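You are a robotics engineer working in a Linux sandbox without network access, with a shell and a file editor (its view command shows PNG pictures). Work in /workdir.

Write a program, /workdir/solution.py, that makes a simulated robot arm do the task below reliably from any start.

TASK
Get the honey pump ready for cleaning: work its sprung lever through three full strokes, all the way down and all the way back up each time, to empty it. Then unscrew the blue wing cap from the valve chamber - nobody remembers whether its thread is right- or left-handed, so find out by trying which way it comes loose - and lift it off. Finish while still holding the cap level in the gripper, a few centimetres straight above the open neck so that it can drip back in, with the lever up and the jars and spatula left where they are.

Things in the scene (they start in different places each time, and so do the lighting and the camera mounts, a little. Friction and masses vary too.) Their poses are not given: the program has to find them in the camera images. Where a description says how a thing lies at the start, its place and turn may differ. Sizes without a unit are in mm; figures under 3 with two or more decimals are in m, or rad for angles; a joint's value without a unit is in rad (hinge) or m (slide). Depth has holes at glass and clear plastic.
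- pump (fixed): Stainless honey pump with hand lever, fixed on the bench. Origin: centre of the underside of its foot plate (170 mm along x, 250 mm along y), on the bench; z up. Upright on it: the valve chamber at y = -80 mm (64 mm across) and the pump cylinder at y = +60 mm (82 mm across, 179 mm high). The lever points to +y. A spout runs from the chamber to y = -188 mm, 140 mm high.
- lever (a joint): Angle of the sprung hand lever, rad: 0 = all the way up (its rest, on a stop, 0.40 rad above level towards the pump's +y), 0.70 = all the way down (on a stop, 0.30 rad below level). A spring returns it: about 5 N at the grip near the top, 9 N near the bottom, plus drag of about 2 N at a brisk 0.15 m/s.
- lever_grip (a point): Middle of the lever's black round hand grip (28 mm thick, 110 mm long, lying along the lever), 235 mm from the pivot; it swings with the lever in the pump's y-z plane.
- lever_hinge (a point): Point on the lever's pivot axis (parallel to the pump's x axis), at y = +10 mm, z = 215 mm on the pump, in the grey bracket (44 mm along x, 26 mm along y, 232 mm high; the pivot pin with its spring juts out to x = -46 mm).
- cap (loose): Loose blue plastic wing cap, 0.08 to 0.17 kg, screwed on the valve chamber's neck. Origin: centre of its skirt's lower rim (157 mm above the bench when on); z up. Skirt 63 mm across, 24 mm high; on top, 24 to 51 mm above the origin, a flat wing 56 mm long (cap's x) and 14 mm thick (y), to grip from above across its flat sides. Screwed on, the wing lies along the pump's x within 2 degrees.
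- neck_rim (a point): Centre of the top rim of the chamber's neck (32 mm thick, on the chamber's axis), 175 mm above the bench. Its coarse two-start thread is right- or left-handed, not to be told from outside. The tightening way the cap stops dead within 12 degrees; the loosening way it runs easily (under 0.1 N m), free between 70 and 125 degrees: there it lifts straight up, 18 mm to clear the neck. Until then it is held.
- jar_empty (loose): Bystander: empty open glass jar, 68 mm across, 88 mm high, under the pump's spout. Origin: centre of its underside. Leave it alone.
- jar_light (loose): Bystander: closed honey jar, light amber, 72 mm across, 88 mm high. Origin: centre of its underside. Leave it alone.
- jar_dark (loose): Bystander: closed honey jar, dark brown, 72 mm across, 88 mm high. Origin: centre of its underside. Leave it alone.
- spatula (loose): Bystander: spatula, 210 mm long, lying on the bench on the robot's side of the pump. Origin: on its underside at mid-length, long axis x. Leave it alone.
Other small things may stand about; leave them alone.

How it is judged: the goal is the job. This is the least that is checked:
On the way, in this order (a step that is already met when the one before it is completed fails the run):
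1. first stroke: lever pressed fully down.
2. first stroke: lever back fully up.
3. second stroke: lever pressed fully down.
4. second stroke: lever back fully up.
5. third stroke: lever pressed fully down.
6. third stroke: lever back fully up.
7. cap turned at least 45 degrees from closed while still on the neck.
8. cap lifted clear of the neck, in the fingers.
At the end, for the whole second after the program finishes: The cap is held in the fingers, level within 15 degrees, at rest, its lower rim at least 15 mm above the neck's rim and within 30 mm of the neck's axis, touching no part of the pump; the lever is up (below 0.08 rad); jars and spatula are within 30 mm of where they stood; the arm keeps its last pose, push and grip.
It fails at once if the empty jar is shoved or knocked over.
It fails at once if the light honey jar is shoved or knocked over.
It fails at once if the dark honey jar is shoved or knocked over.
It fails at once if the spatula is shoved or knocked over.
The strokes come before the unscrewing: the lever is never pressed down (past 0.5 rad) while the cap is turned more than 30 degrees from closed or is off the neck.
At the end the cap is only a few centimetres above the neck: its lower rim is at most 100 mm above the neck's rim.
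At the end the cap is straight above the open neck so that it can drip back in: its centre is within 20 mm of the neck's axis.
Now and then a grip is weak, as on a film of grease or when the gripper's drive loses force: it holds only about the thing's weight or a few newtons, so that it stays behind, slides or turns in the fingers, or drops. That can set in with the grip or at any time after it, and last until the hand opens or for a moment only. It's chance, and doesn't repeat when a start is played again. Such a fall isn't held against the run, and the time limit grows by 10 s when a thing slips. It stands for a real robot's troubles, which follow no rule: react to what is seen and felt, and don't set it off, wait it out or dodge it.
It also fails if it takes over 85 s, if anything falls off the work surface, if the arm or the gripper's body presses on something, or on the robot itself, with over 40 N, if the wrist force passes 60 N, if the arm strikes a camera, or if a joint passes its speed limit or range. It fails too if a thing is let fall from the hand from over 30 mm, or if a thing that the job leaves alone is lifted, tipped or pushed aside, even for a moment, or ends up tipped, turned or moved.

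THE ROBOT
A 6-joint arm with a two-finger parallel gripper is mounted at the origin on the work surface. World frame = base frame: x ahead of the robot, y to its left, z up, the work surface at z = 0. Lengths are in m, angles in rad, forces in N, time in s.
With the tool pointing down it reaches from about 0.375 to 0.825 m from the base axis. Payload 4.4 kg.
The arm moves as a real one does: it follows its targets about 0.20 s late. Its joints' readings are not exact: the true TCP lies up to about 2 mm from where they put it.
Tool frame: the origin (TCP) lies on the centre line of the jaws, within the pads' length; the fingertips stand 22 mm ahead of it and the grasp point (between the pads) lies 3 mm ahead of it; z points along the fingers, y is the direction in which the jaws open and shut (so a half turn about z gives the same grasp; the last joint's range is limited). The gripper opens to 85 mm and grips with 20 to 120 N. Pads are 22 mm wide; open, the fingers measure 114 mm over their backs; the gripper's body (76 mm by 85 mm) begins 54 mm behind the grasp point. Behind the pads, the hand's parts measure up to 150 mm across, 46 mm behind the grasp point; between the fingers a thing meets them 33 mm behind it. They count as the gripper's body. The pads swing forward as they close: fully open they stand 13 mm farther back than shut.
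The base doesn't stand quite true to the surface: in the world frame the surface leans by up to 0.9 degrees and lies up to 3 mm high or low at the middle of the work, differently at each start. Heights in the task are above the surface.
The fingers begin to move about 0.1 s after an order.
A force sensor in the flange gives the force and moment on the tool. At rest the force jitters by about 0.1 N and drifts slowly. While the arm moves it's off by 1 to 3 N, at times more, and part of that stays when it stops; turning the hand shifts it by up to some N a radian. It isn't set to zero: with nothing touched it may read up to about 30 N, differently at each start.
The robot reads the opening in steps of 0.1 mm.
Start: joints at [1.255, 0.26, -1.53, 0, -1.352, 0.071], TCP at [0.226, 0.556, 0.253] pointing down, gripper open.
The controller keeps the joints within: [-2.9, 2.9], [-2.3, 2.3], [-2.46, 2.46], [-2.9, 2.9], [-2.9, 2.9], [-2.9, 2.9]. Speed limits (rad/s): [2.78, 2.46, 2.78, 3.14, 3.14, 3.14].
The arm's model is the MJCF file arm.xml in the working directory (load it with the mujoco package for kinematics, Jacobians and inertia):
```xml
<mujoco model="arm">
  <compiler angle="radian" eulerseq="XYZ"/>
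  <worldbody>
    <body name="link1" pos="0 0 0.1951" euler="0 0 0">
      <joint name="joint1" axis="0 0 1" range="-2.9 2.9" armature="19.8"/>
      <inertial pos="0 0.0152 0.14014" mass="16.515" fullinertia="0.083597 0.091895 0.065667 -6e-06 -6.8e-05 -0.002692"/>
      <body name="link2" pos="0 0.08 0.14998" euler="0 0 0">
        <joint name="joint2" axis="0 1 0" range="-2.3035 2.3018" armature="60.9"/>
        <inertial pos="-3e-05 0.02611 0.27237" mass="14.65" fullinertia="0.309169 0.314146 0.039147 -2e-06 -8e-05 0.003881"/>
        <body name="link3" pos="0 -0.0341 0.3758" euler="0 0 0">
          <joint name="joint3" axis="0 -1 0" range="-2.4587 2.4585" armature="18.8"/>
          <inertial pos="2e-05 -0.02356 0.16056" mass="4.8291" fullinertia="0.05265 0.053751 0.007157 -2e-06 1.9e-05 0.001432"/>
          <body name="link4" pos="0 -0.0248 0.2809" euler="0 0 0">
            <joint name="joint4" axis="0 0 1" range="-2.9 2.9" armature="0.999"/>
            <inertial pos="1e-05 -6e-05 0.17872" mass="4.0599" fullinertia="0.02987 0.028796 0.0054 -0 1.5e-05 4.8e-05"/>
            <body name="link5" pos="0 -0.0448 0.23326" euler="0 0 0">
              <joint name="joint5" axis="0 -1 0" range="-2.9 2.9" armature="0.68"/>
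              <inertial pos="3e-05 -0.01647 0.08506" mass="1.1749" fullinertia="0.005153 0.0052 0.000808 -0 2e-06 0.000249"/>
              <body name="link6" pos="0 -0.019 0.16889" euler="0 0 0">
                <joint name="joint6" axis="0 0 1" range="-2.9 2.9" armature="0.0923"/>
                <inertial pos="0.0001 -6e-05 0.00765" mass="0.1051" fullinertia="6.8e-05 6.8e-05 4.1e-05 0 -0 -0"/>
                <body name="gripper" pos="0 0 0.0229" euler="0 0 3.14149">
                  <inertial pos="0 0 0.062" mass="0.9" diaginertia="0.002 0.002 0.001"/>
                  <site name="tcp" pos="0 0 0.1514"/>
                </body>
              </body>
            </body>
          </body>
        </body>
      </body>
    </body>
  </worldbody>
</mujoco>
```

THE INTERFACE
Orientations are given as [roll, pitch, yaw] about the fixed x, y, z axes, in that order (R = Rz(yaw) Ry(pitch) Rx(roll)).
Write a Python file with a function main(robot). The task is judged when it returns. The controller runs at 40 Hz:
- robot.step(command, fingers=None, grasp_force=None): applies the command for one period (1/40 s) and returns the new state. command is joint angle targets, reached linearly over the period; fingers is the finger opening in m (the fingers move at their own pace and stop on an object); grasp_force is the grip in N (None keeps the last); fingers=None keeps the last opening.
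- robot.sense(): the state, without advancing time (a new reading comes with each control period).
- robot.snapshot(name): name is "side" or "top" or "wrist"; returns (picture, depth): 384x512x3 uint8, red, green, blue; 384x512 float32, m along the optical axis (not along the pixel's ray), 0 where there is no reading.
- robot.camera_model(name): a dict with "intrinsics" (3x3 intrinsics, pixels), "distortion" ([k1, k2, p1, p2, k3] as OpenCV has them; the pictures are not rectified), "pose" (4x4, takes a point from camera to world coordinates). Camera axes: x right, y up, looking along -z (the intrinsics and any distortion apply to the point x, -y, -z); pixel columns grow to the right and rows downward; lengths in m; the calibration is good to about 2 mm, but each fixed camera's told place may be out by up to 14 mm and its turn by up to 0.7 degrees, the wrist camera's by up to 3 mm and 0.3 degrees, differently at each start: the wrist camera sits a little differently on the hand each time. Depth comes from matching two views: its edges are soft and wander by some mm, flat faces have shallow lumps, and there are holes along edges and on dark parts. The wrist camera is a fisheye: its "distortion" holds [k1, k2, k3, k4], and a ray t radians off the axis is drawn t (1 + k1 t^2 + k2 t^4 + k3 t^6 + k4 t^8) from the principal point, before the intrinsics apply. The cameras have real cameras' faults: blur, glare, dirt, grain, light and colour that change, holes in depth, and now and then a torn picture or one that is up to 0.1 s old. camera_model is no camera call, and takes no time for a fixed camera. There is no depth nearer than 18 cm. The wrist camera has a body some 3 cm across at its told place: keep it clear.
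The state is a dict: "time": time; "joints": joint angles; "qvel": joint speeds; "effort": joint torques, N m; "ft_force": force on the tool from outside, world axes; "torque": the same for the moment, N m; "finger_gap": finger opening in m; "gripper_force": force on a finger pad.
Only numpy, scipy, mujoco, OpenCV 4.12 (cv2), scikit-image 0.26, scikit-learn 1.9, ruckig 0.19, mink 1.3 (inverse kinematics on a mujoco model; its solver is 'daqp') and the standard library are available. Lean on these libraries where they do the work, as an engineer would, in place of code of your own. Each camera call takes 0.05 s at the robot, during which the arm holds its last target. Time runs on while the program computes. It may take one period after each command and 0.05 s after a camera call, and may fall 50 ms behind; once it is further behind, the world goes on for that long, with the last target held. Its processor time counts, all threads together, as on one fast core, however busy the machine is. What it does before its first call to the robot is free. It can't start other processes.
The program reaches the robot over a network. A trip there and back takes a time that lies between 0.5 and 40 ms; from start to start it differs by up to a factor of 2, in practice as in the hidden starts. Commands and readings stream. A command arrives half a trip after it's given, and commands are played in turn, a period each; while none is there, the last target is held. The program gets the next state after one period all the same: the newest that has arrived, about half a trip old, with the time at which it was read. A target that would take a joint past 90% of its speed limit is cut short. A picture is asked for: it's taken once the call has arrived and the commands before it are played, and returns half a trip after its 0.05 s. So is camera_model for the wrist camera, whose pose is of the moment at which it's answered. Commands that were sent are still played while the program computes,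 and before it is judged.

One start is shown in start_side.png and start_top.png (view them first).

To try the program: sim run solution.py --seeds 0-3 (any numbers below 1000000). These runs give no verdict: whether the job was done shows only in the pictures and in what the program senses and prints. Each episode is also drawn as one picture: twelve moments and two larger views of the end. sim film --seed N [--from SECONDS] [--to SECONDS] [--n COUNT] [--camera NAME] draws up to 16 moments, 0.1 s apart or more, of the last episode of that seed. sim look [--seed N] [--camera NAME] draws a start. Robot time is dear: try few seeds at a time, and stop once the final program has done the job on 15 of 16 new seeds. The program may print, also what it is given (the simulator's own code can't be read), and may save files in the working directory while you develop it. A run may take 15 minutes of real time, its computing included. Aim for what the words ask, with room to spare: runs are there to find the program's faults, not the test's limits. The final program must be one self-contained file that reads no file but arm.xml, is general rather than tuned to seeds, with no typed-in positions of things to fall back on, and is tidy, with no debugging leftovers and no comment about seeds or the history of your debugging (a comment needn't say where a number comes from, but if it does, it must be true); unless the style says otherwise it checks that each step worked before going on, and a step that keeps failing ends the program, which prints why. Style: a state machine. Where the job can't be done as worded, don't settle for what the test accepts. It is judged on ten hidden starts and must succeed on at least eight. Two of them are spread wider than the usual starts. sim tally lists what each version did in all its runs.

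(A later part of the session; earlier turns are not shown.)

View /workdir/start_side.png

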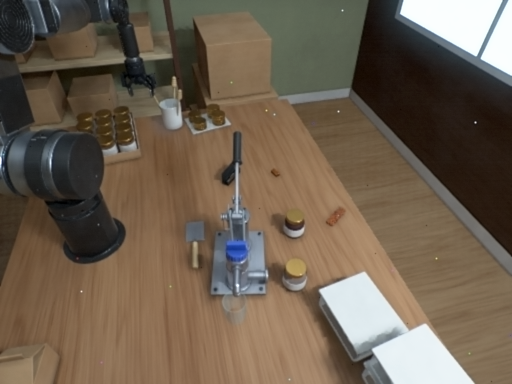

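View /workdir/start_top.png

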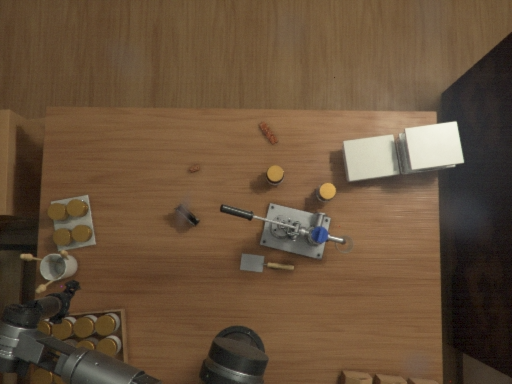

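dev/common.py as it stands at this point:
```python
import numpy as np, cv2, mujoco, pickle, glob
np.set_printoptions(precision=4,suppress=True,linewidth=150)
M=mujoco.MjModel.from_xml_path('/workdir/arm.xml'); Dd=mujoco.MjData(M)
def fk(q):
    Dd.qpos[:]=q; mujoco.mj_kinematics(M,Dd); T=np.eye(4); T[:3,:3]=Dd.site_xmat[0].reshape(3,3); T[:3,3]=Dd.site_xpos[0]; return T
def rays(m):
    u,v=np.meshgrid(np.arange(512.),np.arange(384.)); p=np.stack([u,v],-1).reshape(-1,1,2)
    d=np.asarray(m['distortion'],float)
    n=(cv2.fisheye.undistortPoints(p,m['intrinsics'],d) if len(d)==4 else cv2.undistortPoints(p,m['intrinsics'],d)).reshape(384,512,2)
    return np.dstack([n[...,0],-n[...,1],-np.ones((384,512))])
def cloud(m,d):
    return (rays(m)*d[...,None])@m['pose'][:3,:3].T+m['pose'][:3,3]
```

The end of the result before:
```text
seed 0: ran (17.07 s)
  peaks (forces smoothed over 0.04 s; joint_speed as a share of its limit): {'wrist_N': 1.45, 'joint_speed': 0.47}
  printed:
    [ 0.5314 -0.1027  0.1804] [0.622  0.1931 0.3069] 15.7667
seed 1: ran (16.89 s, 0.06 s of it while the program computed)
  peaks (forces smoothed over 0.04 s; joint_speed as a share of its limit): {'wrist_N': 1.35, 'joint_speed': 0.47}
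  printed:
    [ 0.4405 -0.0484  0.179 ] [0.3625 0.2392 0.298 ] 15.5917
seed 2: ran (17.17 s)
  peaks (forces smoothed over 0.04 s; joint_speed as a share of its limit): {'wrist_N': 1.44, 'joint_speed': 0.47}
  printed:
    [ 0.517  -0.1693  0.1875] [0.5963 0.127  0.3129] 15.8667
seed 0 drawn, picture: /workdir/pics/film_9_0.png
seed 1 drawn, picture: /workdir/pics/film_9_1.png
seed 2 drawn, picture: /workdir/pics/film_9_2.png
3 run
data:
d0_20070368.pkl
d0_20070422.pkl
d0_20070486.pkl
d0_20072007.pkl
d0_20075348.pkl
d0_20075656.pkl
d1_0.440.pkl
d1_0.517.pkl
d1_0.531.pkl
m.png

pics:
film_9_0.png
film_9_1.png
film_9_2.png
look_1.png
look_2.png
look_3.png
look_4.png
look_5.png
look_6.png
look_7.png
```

```bash
cd /workdir; cat > dev/v2.py <<'E'
from common import *
import sys
D=pickle.load(open(sys.argv[1],'rb'))
ims=[];hs=[]
for m,S,s in D['V']:
    im,dp=S[0]; P=cloud(m,dp)
    h=cv2.applyColorMap(np.clip((P[...,2]+.03)/.38*255,0,255).astype(np.uint8),cv2.COLORMAP_TURBO); h[dp==0]=0
    ims.append(im[...,::-1]);hs.append(h)
ims.append(ims[0]*0);hs.append(hs[0]*0)
cv2.imwrite('/workdir/data/m.png',np.vstack([np.hstack(ims[:4]),np.hstack(hs[:4]),np.hstack(ims[4:8]),np.hstack(hs[4:8])]))
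E
python dev/v2.py data/d1_0.531.pkl; python -c "import matplotlib; print('mpl')"
```

View /workdir/data/m.png

View /workdir/pics/film_9_0.png

```text
Traceback (most recent call last):
  File "<string>", line 1, in <module>
    import matplotlib; print('mpl')
    ^^^^^^^^^^^^^^^^^
ModuleNotFoundError: No module named 'matplotlib'
```

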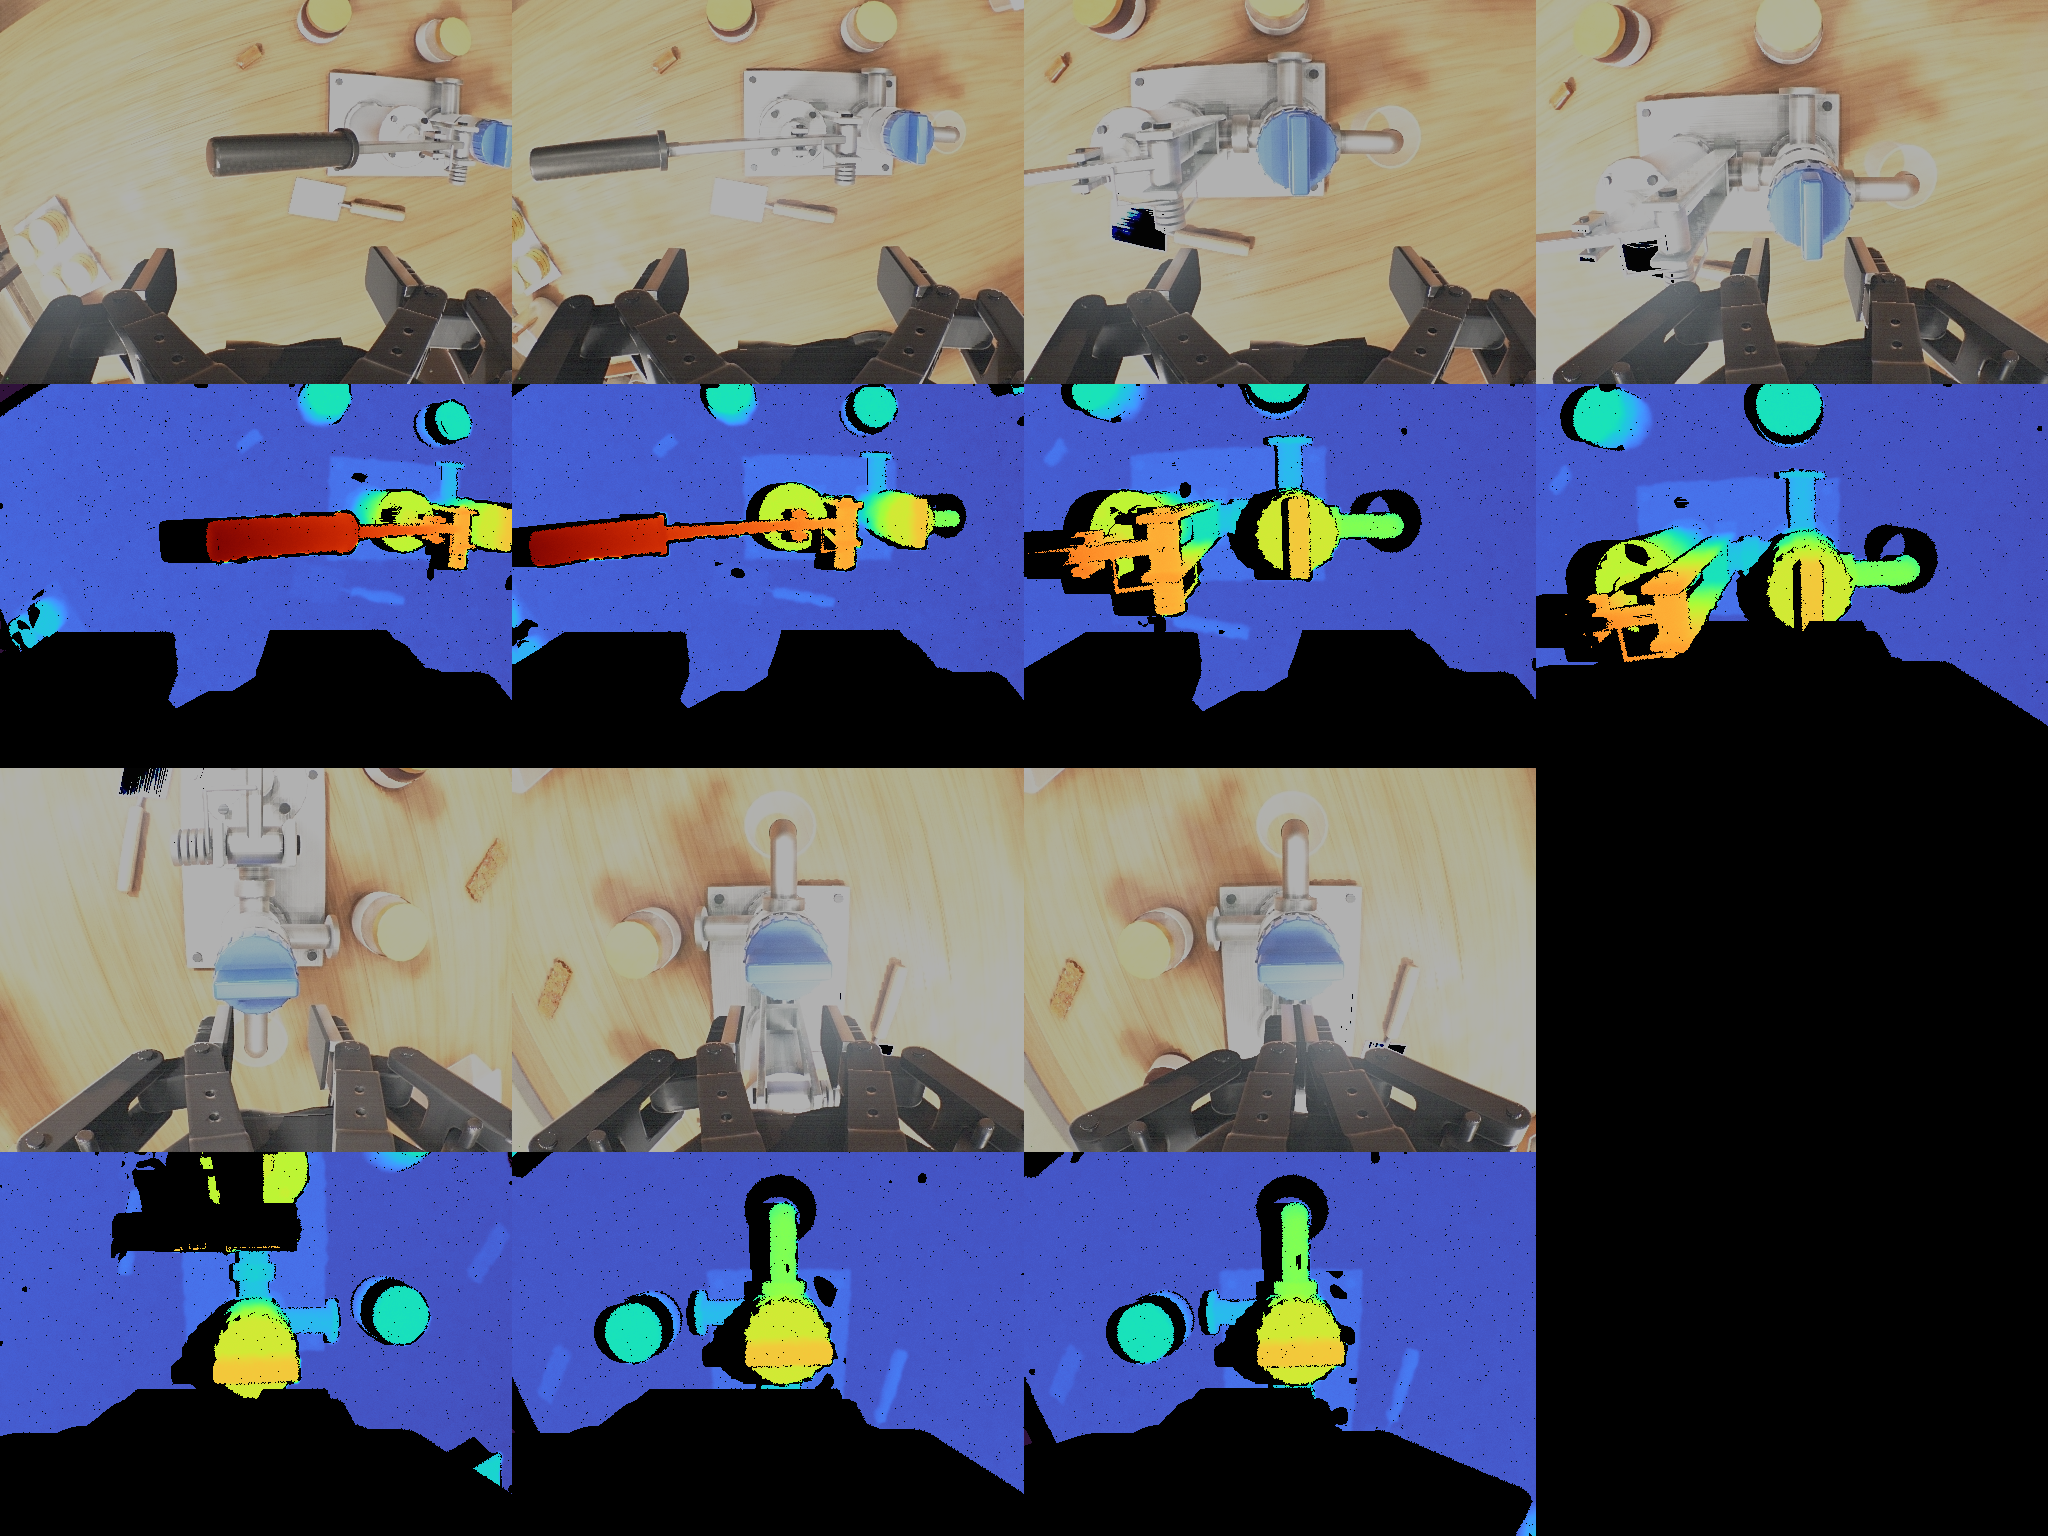

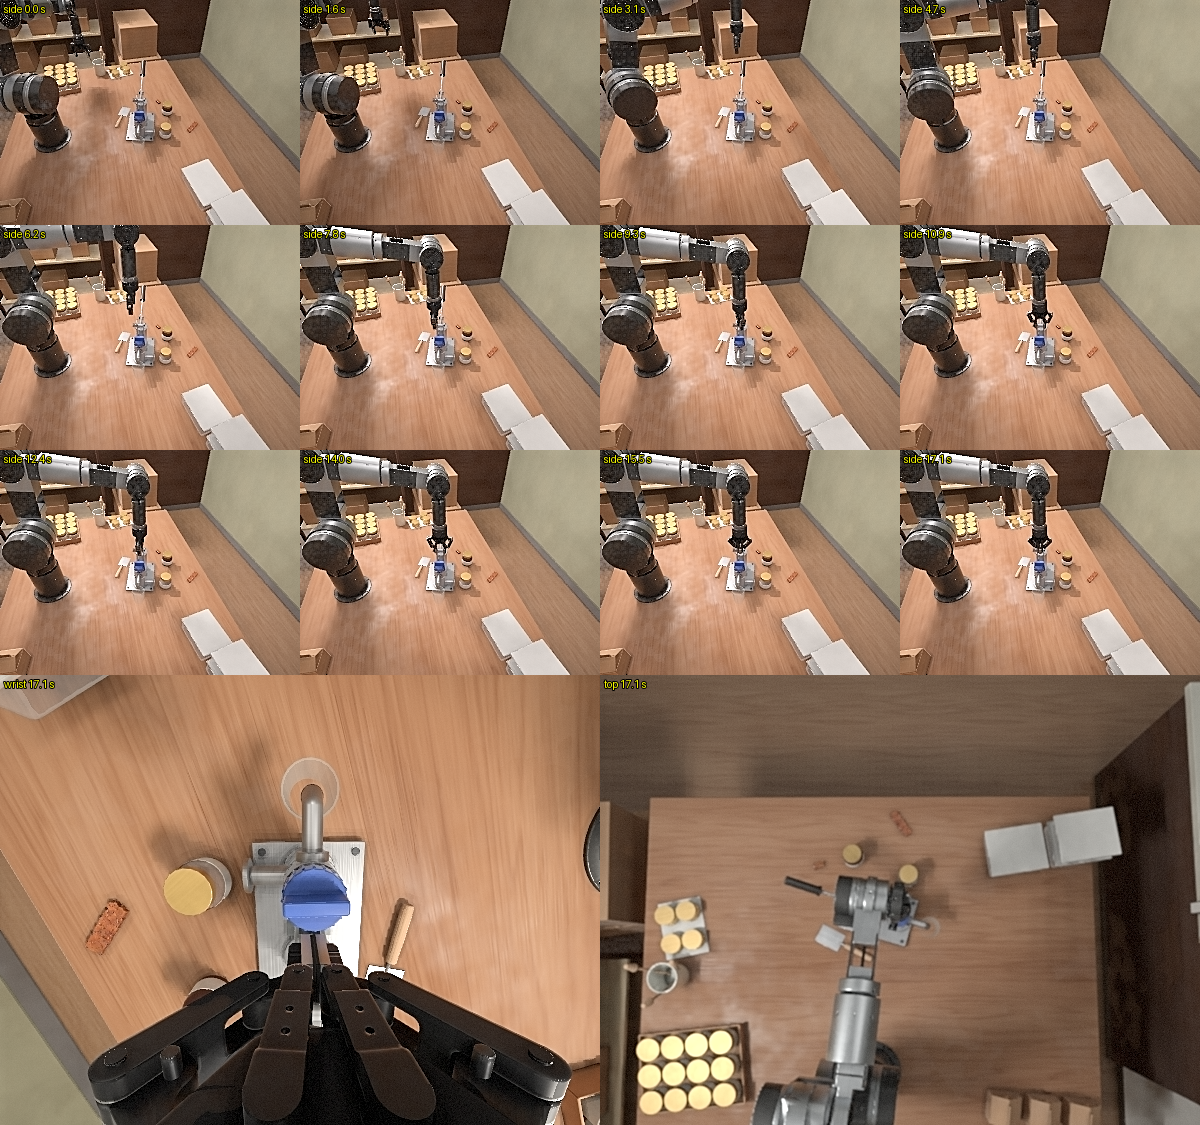

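```bash
cd /workdir; python dev/v2.py data/d1_0.440.pkl; cp data/m.png data/m2.png; python dev/v2.py data/d1_0.517.pkl
cat > dev/v3.py <<'E'
from common import *
for f in sorted(glob.glob('/workdir/data/d1_*')):
    D=pickle.load(open(f,'rb'));L=D['LOG']
    p=np.array([l[0] for l in L]); a=np.array([fk(l[2]['joints'])[:3,3] for l in L]); F=np.array([l[2]['ft_force'] for l in L]);Tq=np.array([l[2]['torque'] for l in L])
    print(f,[ (k,np.abs(p[:130-k,:3]-a[k:130]).max().round(4)) for k in range(6,12)])
    for m,S,s in D['V']: print(s['time'],fk(s['joints'])[:3,3],s['ft_force'],s['torque'],s['finger_gap'],s['gripper_force'])
for i in range(0,70,2): print(L[i][2]['time'],p[i,:3],a[i],F[i],Tq[i])
for i in range(400,540,4): print(L[i][2]['time'],p[i,3].round(2),a[i]-p[i,:3],F[i],Tq[i])
E
python dev/v3.py
```

View /workdir/data/m.png

View /workdir/data/m2.png

```text
/workdir/data/d1_0.440.pkl [(6, np.float64(0.0217)), (7, np.float64(0.0133)), (8, np.float64(0.0065)), (9, np.float64(0.0087)), (10, np.float64(0.0167)), (11, np.float64(0.0252))]
3.2167 [0.324  0.2293 0.429 ] [-1.1559 -9.8598 -4.1819] [-0.0654  0.087  -0.1649] 0.08536500000000001 0.0
4.7917 [0.3625 0.0852 0.4306] [-1.4861 -9.9588 -4.3259] [-0.0524  0.0801 -0.1665] 0.08536500000000001 0.0
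7.1667 [ 0.402  -0.0588  0.3101] [ -1.3391 -10.9085  -4.2639] [-0.06    0.0927 -0.1785] 0.08536500000000001 0.0
8.3917 [ 0.44   -0.0484  0.2903] [ -1.6752 -10.762   -4.8208] [-0.0563  0.0927 -0.1748] 0.034965 0.0
10.625 [ 0.4408 -0.0484  0.2909] [ 3.306  -8.5626 -5.0996] [-0.1228 -0.0148 -0.0665] 0.034965 0.0
13.9083 [ 0.4407 -0.0484  0.2901] [-3.2474 -6.312  -4.8582] [ 0.0627  0.0261 -0.0563] 0.034965 0.0
15.5333 [ 0.4407 -0.0484  0.2901] [-3.4185 -6.1687 -5.009 ] [ 0.0587  0.0264 -0.0753] 0.0 0.0
/workdir/data/d1_0.517.pkl [(6, np.float64(0.0209)), (7, np.float64(0.0141)), (8, np.float64(0.0078)), (9, np.float64(0.0099)), (10, np.float64(0.0177)), (11, np.float64(0.0265))]
3.4667 [0.5569 0.1377 0.4315] [ -1.6352  -4.6529 -15.2642] [ 0.2634 -0.0918 -0.0003] 0.08536500000000001 0.0
5.075 [ 0.5181 -0.0104  0.4295] [ -1.4624  -4.025  -15.1098] [ 0.236  -0.0882  0.0247] 0.08536500000000001 0.0
7.4833 [ 0.4783 -0.159   0.3099] [ -2.1225  -3.9964 -15.2549] [ 0.2382 -0.0966 -0.0038] 0.08536500000000001 0.0
8.7167 [ 0.5171 -0.1695  0.2912] [ -2.0393  -4.8663 -15.9289] [ 0.2685 -0.1117 -0.0038] 0.034965 0.0
10.95 [ 0.5171 -0.1695  0.2909] [ -0.0498  -4.2645 -15.7387] [ 0.1401  0.2254 -0.057 ] 0.034965 0.0
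14.2333 [ 0.517  -0.1694  0.2899] [ -2.2155  -3.0141 -15.5891] [-0.0701 -0.243   0.0537] 0.034965 0.0
15.8667 [ 0.517  -0.1694  0.2899] [ -2.3248  -2.5338 -15.6049] [-0.0656 -0.2421  0.0567] 0.0 0.0
/workdir/data/d1_0.531.pkl [(6, np.float64(0.0264)), (7, np.float64(0.0176)), (8, np.float64(0.0089)), (9, np.float64(0.0073)), (10, np.float64(0.0143)), (11, np.float64(0.0226))]
3.3 [0.5832 0.2052 0.431 ] [  9.2589   5.5679 -18.1493] [ 0.0266 -0.2073 -0.045 ] 0.08536500000000001 0.0
4.9167 [0.5386 0.0573 0.4291] [  9.5647   5.8765 -17.6852] [ 0.0445 -0.2168 -0.0569] 0.08536500000000001 0.0
7.3417 [ 0.4931 -0.091   0.3098] [  9.7246   5.2125 -18.0268] [ 0.0283 -0.2146 -0.0517] 0.08536500000000001 0.0
8.5833 [ 0.5316 -0.1027  0.2913] [  9.3929   5.7966 -18.4628] [ 0.0475 -0.2199 -0.0438] 0.034965 0.0
10.825 [ 0.5316 -0.1027  0.2907] [  4.6849  10.6318 -17.6836] [ 0.2866 -0.3002 -0.115 ] 0.034965 0.0
14.125 [ 0.5315 -0.1027  0.2899] [  3.896    1.2913 -17.9489] [0.1443 0.0036 0.0384] 0.034965 0.0
15.7667 [ 0.5315 -0.1027  0.2899] [  3.9047   0.9983 -17.7208] [0.1424 0.0163 0.0276] 0.0 0.0
0.0833 [0.2262 0.5554 0.2527] [0.2262 0.5554 0.2527] [  5.5961  10.3255 -17.5795] [ 0.2554 -0.334  -0.1174]
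0.1333 [0.2262 0.5554 0.2531] [0.2262 0.5554 0.2527] [  5.5796  10.3707 -17.5834] [ 0.2393 -0.3444 -0.13  ]
0.1833 [0.2262 0.5554 0.2547] [0.2262 0.5554 0.2527] [  5.7969  10.6503 -17.637 ] [ 0.2522 -0.3226 -0.1076]
0.2333 [0.2262 0.5554 0.2581] [0.2262 0.5554 0.2527] [  5.6726  10.5071 -17.7296] [ 0.256  -0.3231 -0.1242]
0.2833 [0.2262 0.5554 0.2639] [0.2262 0.5554 0.2527] [  5.7553  10.3424 -17.5716] [ 0.2516 -0.3286 -0.1095]
0.3333 [0.2262 0.5554 0.2722] [0.2262 0.5554 0.2527] [  5.6624  10.6157 -17.8105] [ 0.2418 -0.3351 -0.1066]
0.3833 [0.2262 0.5554 0.2831] [0.226  0.5548 0.2532] [  5.5474  11.0122 -18.2856] [ 0.297  -0.3573 -0.1176]
0.4333 [0.2262 0.5554 0.2964] [0.2256 0.5534 0.2554] [  5.2277  10.302  -19.2945] [ 0.2308 -0.3196 -0.1298]
0.4833 [0.2262 0.5554 0.3118] [0.2254 0.5527 0.2604] [  5.8956  10.5936 -19.9246] [ 0.2752 -0.3423 -0.1233]
0.5333 [0.2262 0.5554 0.3284] [0.2254 0.5527 0.2685] [  5.5062  11.2892 -20.4089] [ 0.27   -0.3436 -0.1149]
0.5833 [0.2262 0.5554 0.3457] [0.2255 0.5532 0.2793] [  4.0115  10.8974 -19.9013] [ 0.2677 -0.3108 -0.1021]
0.6333 [0.2262 0.5554 0.3627] [0.2257 0.5537 0.2924] [  5.2237  11.5004 -19.5825] [ 0.2817 -0.3409 -0.1252]
0.6833 [0.2262 0.5554 0.3788] [0.2258 0.5542 0.3073] [  4.1665  11.3297 -18.7702] [ 0.2908 -0.3252 -0.1263]
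0.7333 [0.2262 0.5554 0.3933] [0.226  0.5546 0.3234] [  5.1478  10.4501 -19.0248] [ 0.2646 -0.341  -0.1242]
0.7833 [0.2262 0.5554 0.4054] [0.2261 0.5551 0.3401] [  4.5106  11.2475 -17.9503] [ 0.2727 -0.3321 -0.1182]
0.8333 [0.2262 0.5554 0.4149] [0.2263 0.5556 0.3568] [  4.242   10.3517 -17.2716] [ 0.2717 -0.2929 -0.1094]
0.8833 [0.2262 0.5554 0.422 ] [0.2265 0.5562 0.3727] [  4.7123   9.9387 -18.1122] [ 0.2441 -0.3037 -0.1058]
0.9333 [0.2262 0.5554 0.4266] [0.2267 0.5567 0.3873] [  5.1723  10.4295 -18.8074] [ 0.244  -0.3083 -0.1062]
0.9833 [0.2262 0.5554 0.429 ] [0.2268 0.5571 0.4005] [  5.3752  10.4966 -18.1663] [ 0.2478 -0.3404 -0.1132]
1.0333 [0.2262 0.5554 0.4299] [0.2269 0.5573 0.4117] [  5.5166  11.2588 -16.6573] [ 0.242  -0.3179 -0.1163]
1.0833 [0.2262 0.5554 0.43  ] [0.2269 0.5574 0.4205] [  5.2359  11.2004 -17.1575] [ 0.2366 -0.3213 -0.1079]
1.1333 [0.2262 0.5554 0.43  ] [0.2268 0.5572 0.4267] [  5.7564  11.2893 -17.494 ] [ 0.246  -0.3216 -0.1054]
1.1833 [0.2267 0.555  0.43  ] [0.2267 0.5568 0.4302] [  5.7079  10.8765 -17.3046] [ 0.2411 -0.3346 -0.1232]
1.2333 [0.2282 0.5534 0.43  ] [0.2265 0.5562 0.4313] [  5.8145  10.4405 -17.9617] [ 0.2231 -0.3281 -0.1058]
1.2833 [0.2316 0.55   0.43  ] [0.2263 0.5556 0.4309] [  5.3652  10.6622 -17.2694] [ 0.2433 -0.3227 -0.1168]
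1.3333 [0.2374 0.5442 0.43  ] [0.2261 0.5551 0.4299] [  5.0715  10.9533 -17.8829] [ 0.2478 -0.3068 -0.1057]
1.3833 [0.2458 0.5359 0.43  ] [0.2265 0.5546 0.4294] [  5.0028  11.86   -18.7013] [ 0.2871 -0.2796 -0.1111]
1.4333 [0.2566 0.525  0.43  ] [0.2285 0.5536 0.4294] [  4.5539  11.2446 -17.7978] [ 0.2983 -0.2545 -0.0985]
1.4833 [0.2699 0.5117 0.43  ] [0.2327 0.5512 0.4291] [  4.3076  11.9942 -17.5639] [ 0.3161 -0.2492 -0.1146]
1.5333 [0.2853 0.4965 0.43  ] [0.239  0.5459 0.4282] [  3.383   12.6289 -18.1072] [ 0.3602 -0.2279 -0.1119]
1.5833 [0.3021 0.48   0.43  ] [0.2475 0.5375 0.4269] [  5.2851  12.7403 -17.868 ] [ 0.3331 -0.2853 -0.1293]
1.6333 [0.3196 0.463  0.43  ] [0.2579 0.5265 0.426 ] [  5.2887  11.4108 -17.3675] [ 0.3038 -0.2823 -0.1206]
1.6833 [0.3371 0.4461 0.43  ] [0.2702 0.5134 0.4259] [  4.9419  11.3239 -18.4011] [ 0.2937 -0.2704 -0.0976]
1.7333 [0.3546 0.4291 0.43  ] [0.2842 0.4986 0.4265] [  6.914   11.8507 -18.3511] [ 0.2678 -0.3001 -0.1206]
1.7833 [0.3721 0.4121 0.43  ] [0.2995 0.4828 0.4277] [  4.4772  11.4762 -18.0532] [ 0.2719 -0.3005 -0.1113]
10.6583 1.27 [ 0.0003 -0.      0.0014] [  5.1678  10.8448 -18.1349] [ 0.2742 -0.3135 -0.1161]
10.9 1.27 [0.0001 0.     0.0003] [  4.972   11.1435 -17.6611] [ 0.2925 -0.2879 -0.1181]
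11.0 1.25 [ 0.0001  0.     -0.0001] [  5.215   11.1151 -18.4223] [ 0.2858 -0.298  -0.1128]
11.1 1.19 [ 0.0001  0.     -0.0001] [  4.7871  10.2838 -18.4226] [ 0.257  -0.3046 -0.1009]
11.2 1.09 [ 0.0001  0.     -0.0001] [  4.6665  11.149  -18.5052] [ 0.2642 -0.3014 -0.1231]
11.3 0.96 [ 0.0001  0.     -0.0001] [  4.947   10.5738 -17.6409] [ 0.2648 -0.3022 -0.1122]
11.4 0.81 [ 0.0001  0.     -0.0001] [  5.9358  10.2224 -18.1737] [ 0.2423 -0.3207 -0.1116]
11.5 0.66 [ 0.0001  0.     -0.0001] [  6.3146  10.3429 -18.787 ] [ 0.2173 -0.3233 -0.1226]
11.6 0.51 [ 0.0001  0.     -0.0001] [  6.2178   9.8983 -17.4426] [ 0.2067 -0.2987 -0.099 ]
11.7 0.36 [ 0.0001  0.     -0.0001] [  7.5477   9.3905 -17.8944] [ 0.1742 -0.3284 -0.1022]
11.8 0.21 [ 0.0001  0.     -0.0001] [  8.4145   9.4457 -17.8321] [ 0.1476 -0.3435 -0.1042]
11.9 0.06 [ 0.0001  0.     -0.0001] [  9.3996   8.2242 -18.1715] [ 0.1149 -0.3289 -0.0985]
12.0 -0.09 [ 0.0001  0.     -0.0001] [  9.1254   7.3513 -18.4455] [ 0.0845 -0.301  -0.087 ]
12.1 -0.24 [ 0.0001  0.     -0.0001] [  9.0833   7.0813 -18.2736] [ 0.0702 -0.2842 -0.0762]
12.2 -0.39 [ 0.0001  0.     -0.0001] [  9.3006   6.4931 -16.9259] [ 0.0684 -0.2401 -0.0523]
12.3 -0.54 [ 0.0001  0.     -0.0001] [  9.0641   6.1583 -18.3412] [ 0.062  -0.217  -0.0567]
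12.4 -0.69 [ 0.0001  0.     -0.0001] [  8.609    5.5555 -18.8577] [ 0.0374 -0.1914 -0.0363]
12.5 -0.84 [ 0.0001  0.     -0.0001] [  9.3279   5.1046 -18.0205] [ 0.0342 -0.1944 -0.0311]
12.6 -0.99 [ 0.0001  0.     -0.0001] [  9.2405   4.2601 -17.5721] [ 0.0275 -0.1567 -0.0197]
12.7 -1.14 [ 0.0001  0.     -0.0001] [  8.5566   2.6456 -17.8924] [ 0.0184 -0.1352 -0.0105]
12.8 -1.29 [ 0.0001  0.     -0.0001] [  7.9994   2.9861 -17.9893] [ 0.0473 -0.1173  0.005 ]
12.9 -1.44 [ 0.0001  0.     -0.0001] [  7.1944   1.931  -18.3239] [ 0.0227 -0.0741  0.0076]
13.0 -1.59 [ 0.0001  0.     -0.0001] [  7.3527   1.5743 -17.4423] [ 0.0694 -0.0689  0.0076]
13.1 -1.71 [ 0.0001  0.     -0.0001] [  6.3514   2.0488 -18.6641] [ 0.0653 -0.0379  0.0116]
13.2 -1.8 [ 0.0001  0.     -0.0001] [  5.392    0.8677 -17.6967] [ 0.0751 -0.0246  0.0116]
13.3 -1.85 [ 0.0001  0.     -0.0001] [  5.1909   0.8303 -18.388 ] [0.0879 0.0067 0.0208]
13.4 -1.87 [ 0.0001  0.     -0.0001] [  3.7905   1.317  -18.0074] [0.1246 0.0402 0.02  ]
13.5 -1.87 [ 0.0001  0.     -0.0001] [  4.1012   1.4343 -17.767 ] [0.1201 0.0163 0.0331]
13.6 -1.87 [ 0.0001  0.     -0.0001] [  4.2973   0.6726 -17.9442] [ 0.1142 -0.0144  0.0295]
13.7 -1.87 [ 0.0001  0.     -0.0001] [  4.2406   0.6074 -18.1792] [0.1041 0.0274 0.0203]
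13.8 -1.87 [ 0.0001  0.     -0.0001] [  4.3369   0.7754 -18.0184] [ 0.1161 -0.0083  0.0311]
13.9 -1.87 [ 0.0001  0.     -0.0001] [  4.0535   1.1747 -17.799 ] [0.1291 0.0027 0.0334]
14.15 -1.87 [ 0.0001  0.     -0.0001] [  3.8756   1.4461 -17.8408] [0.1402 0.0108 0.0327]
14.25 -1.87 [ 0.0001  0.     -0.0001] [  3.9039   1.2851 -17.7283] [0.1362 0.0103 0.026 ]
14.35 -1.87 [ 0.0001  0.     -0.0001] [  3.9223   1.1486 -17.8509] [0.136  0.0371 0.0366]
```

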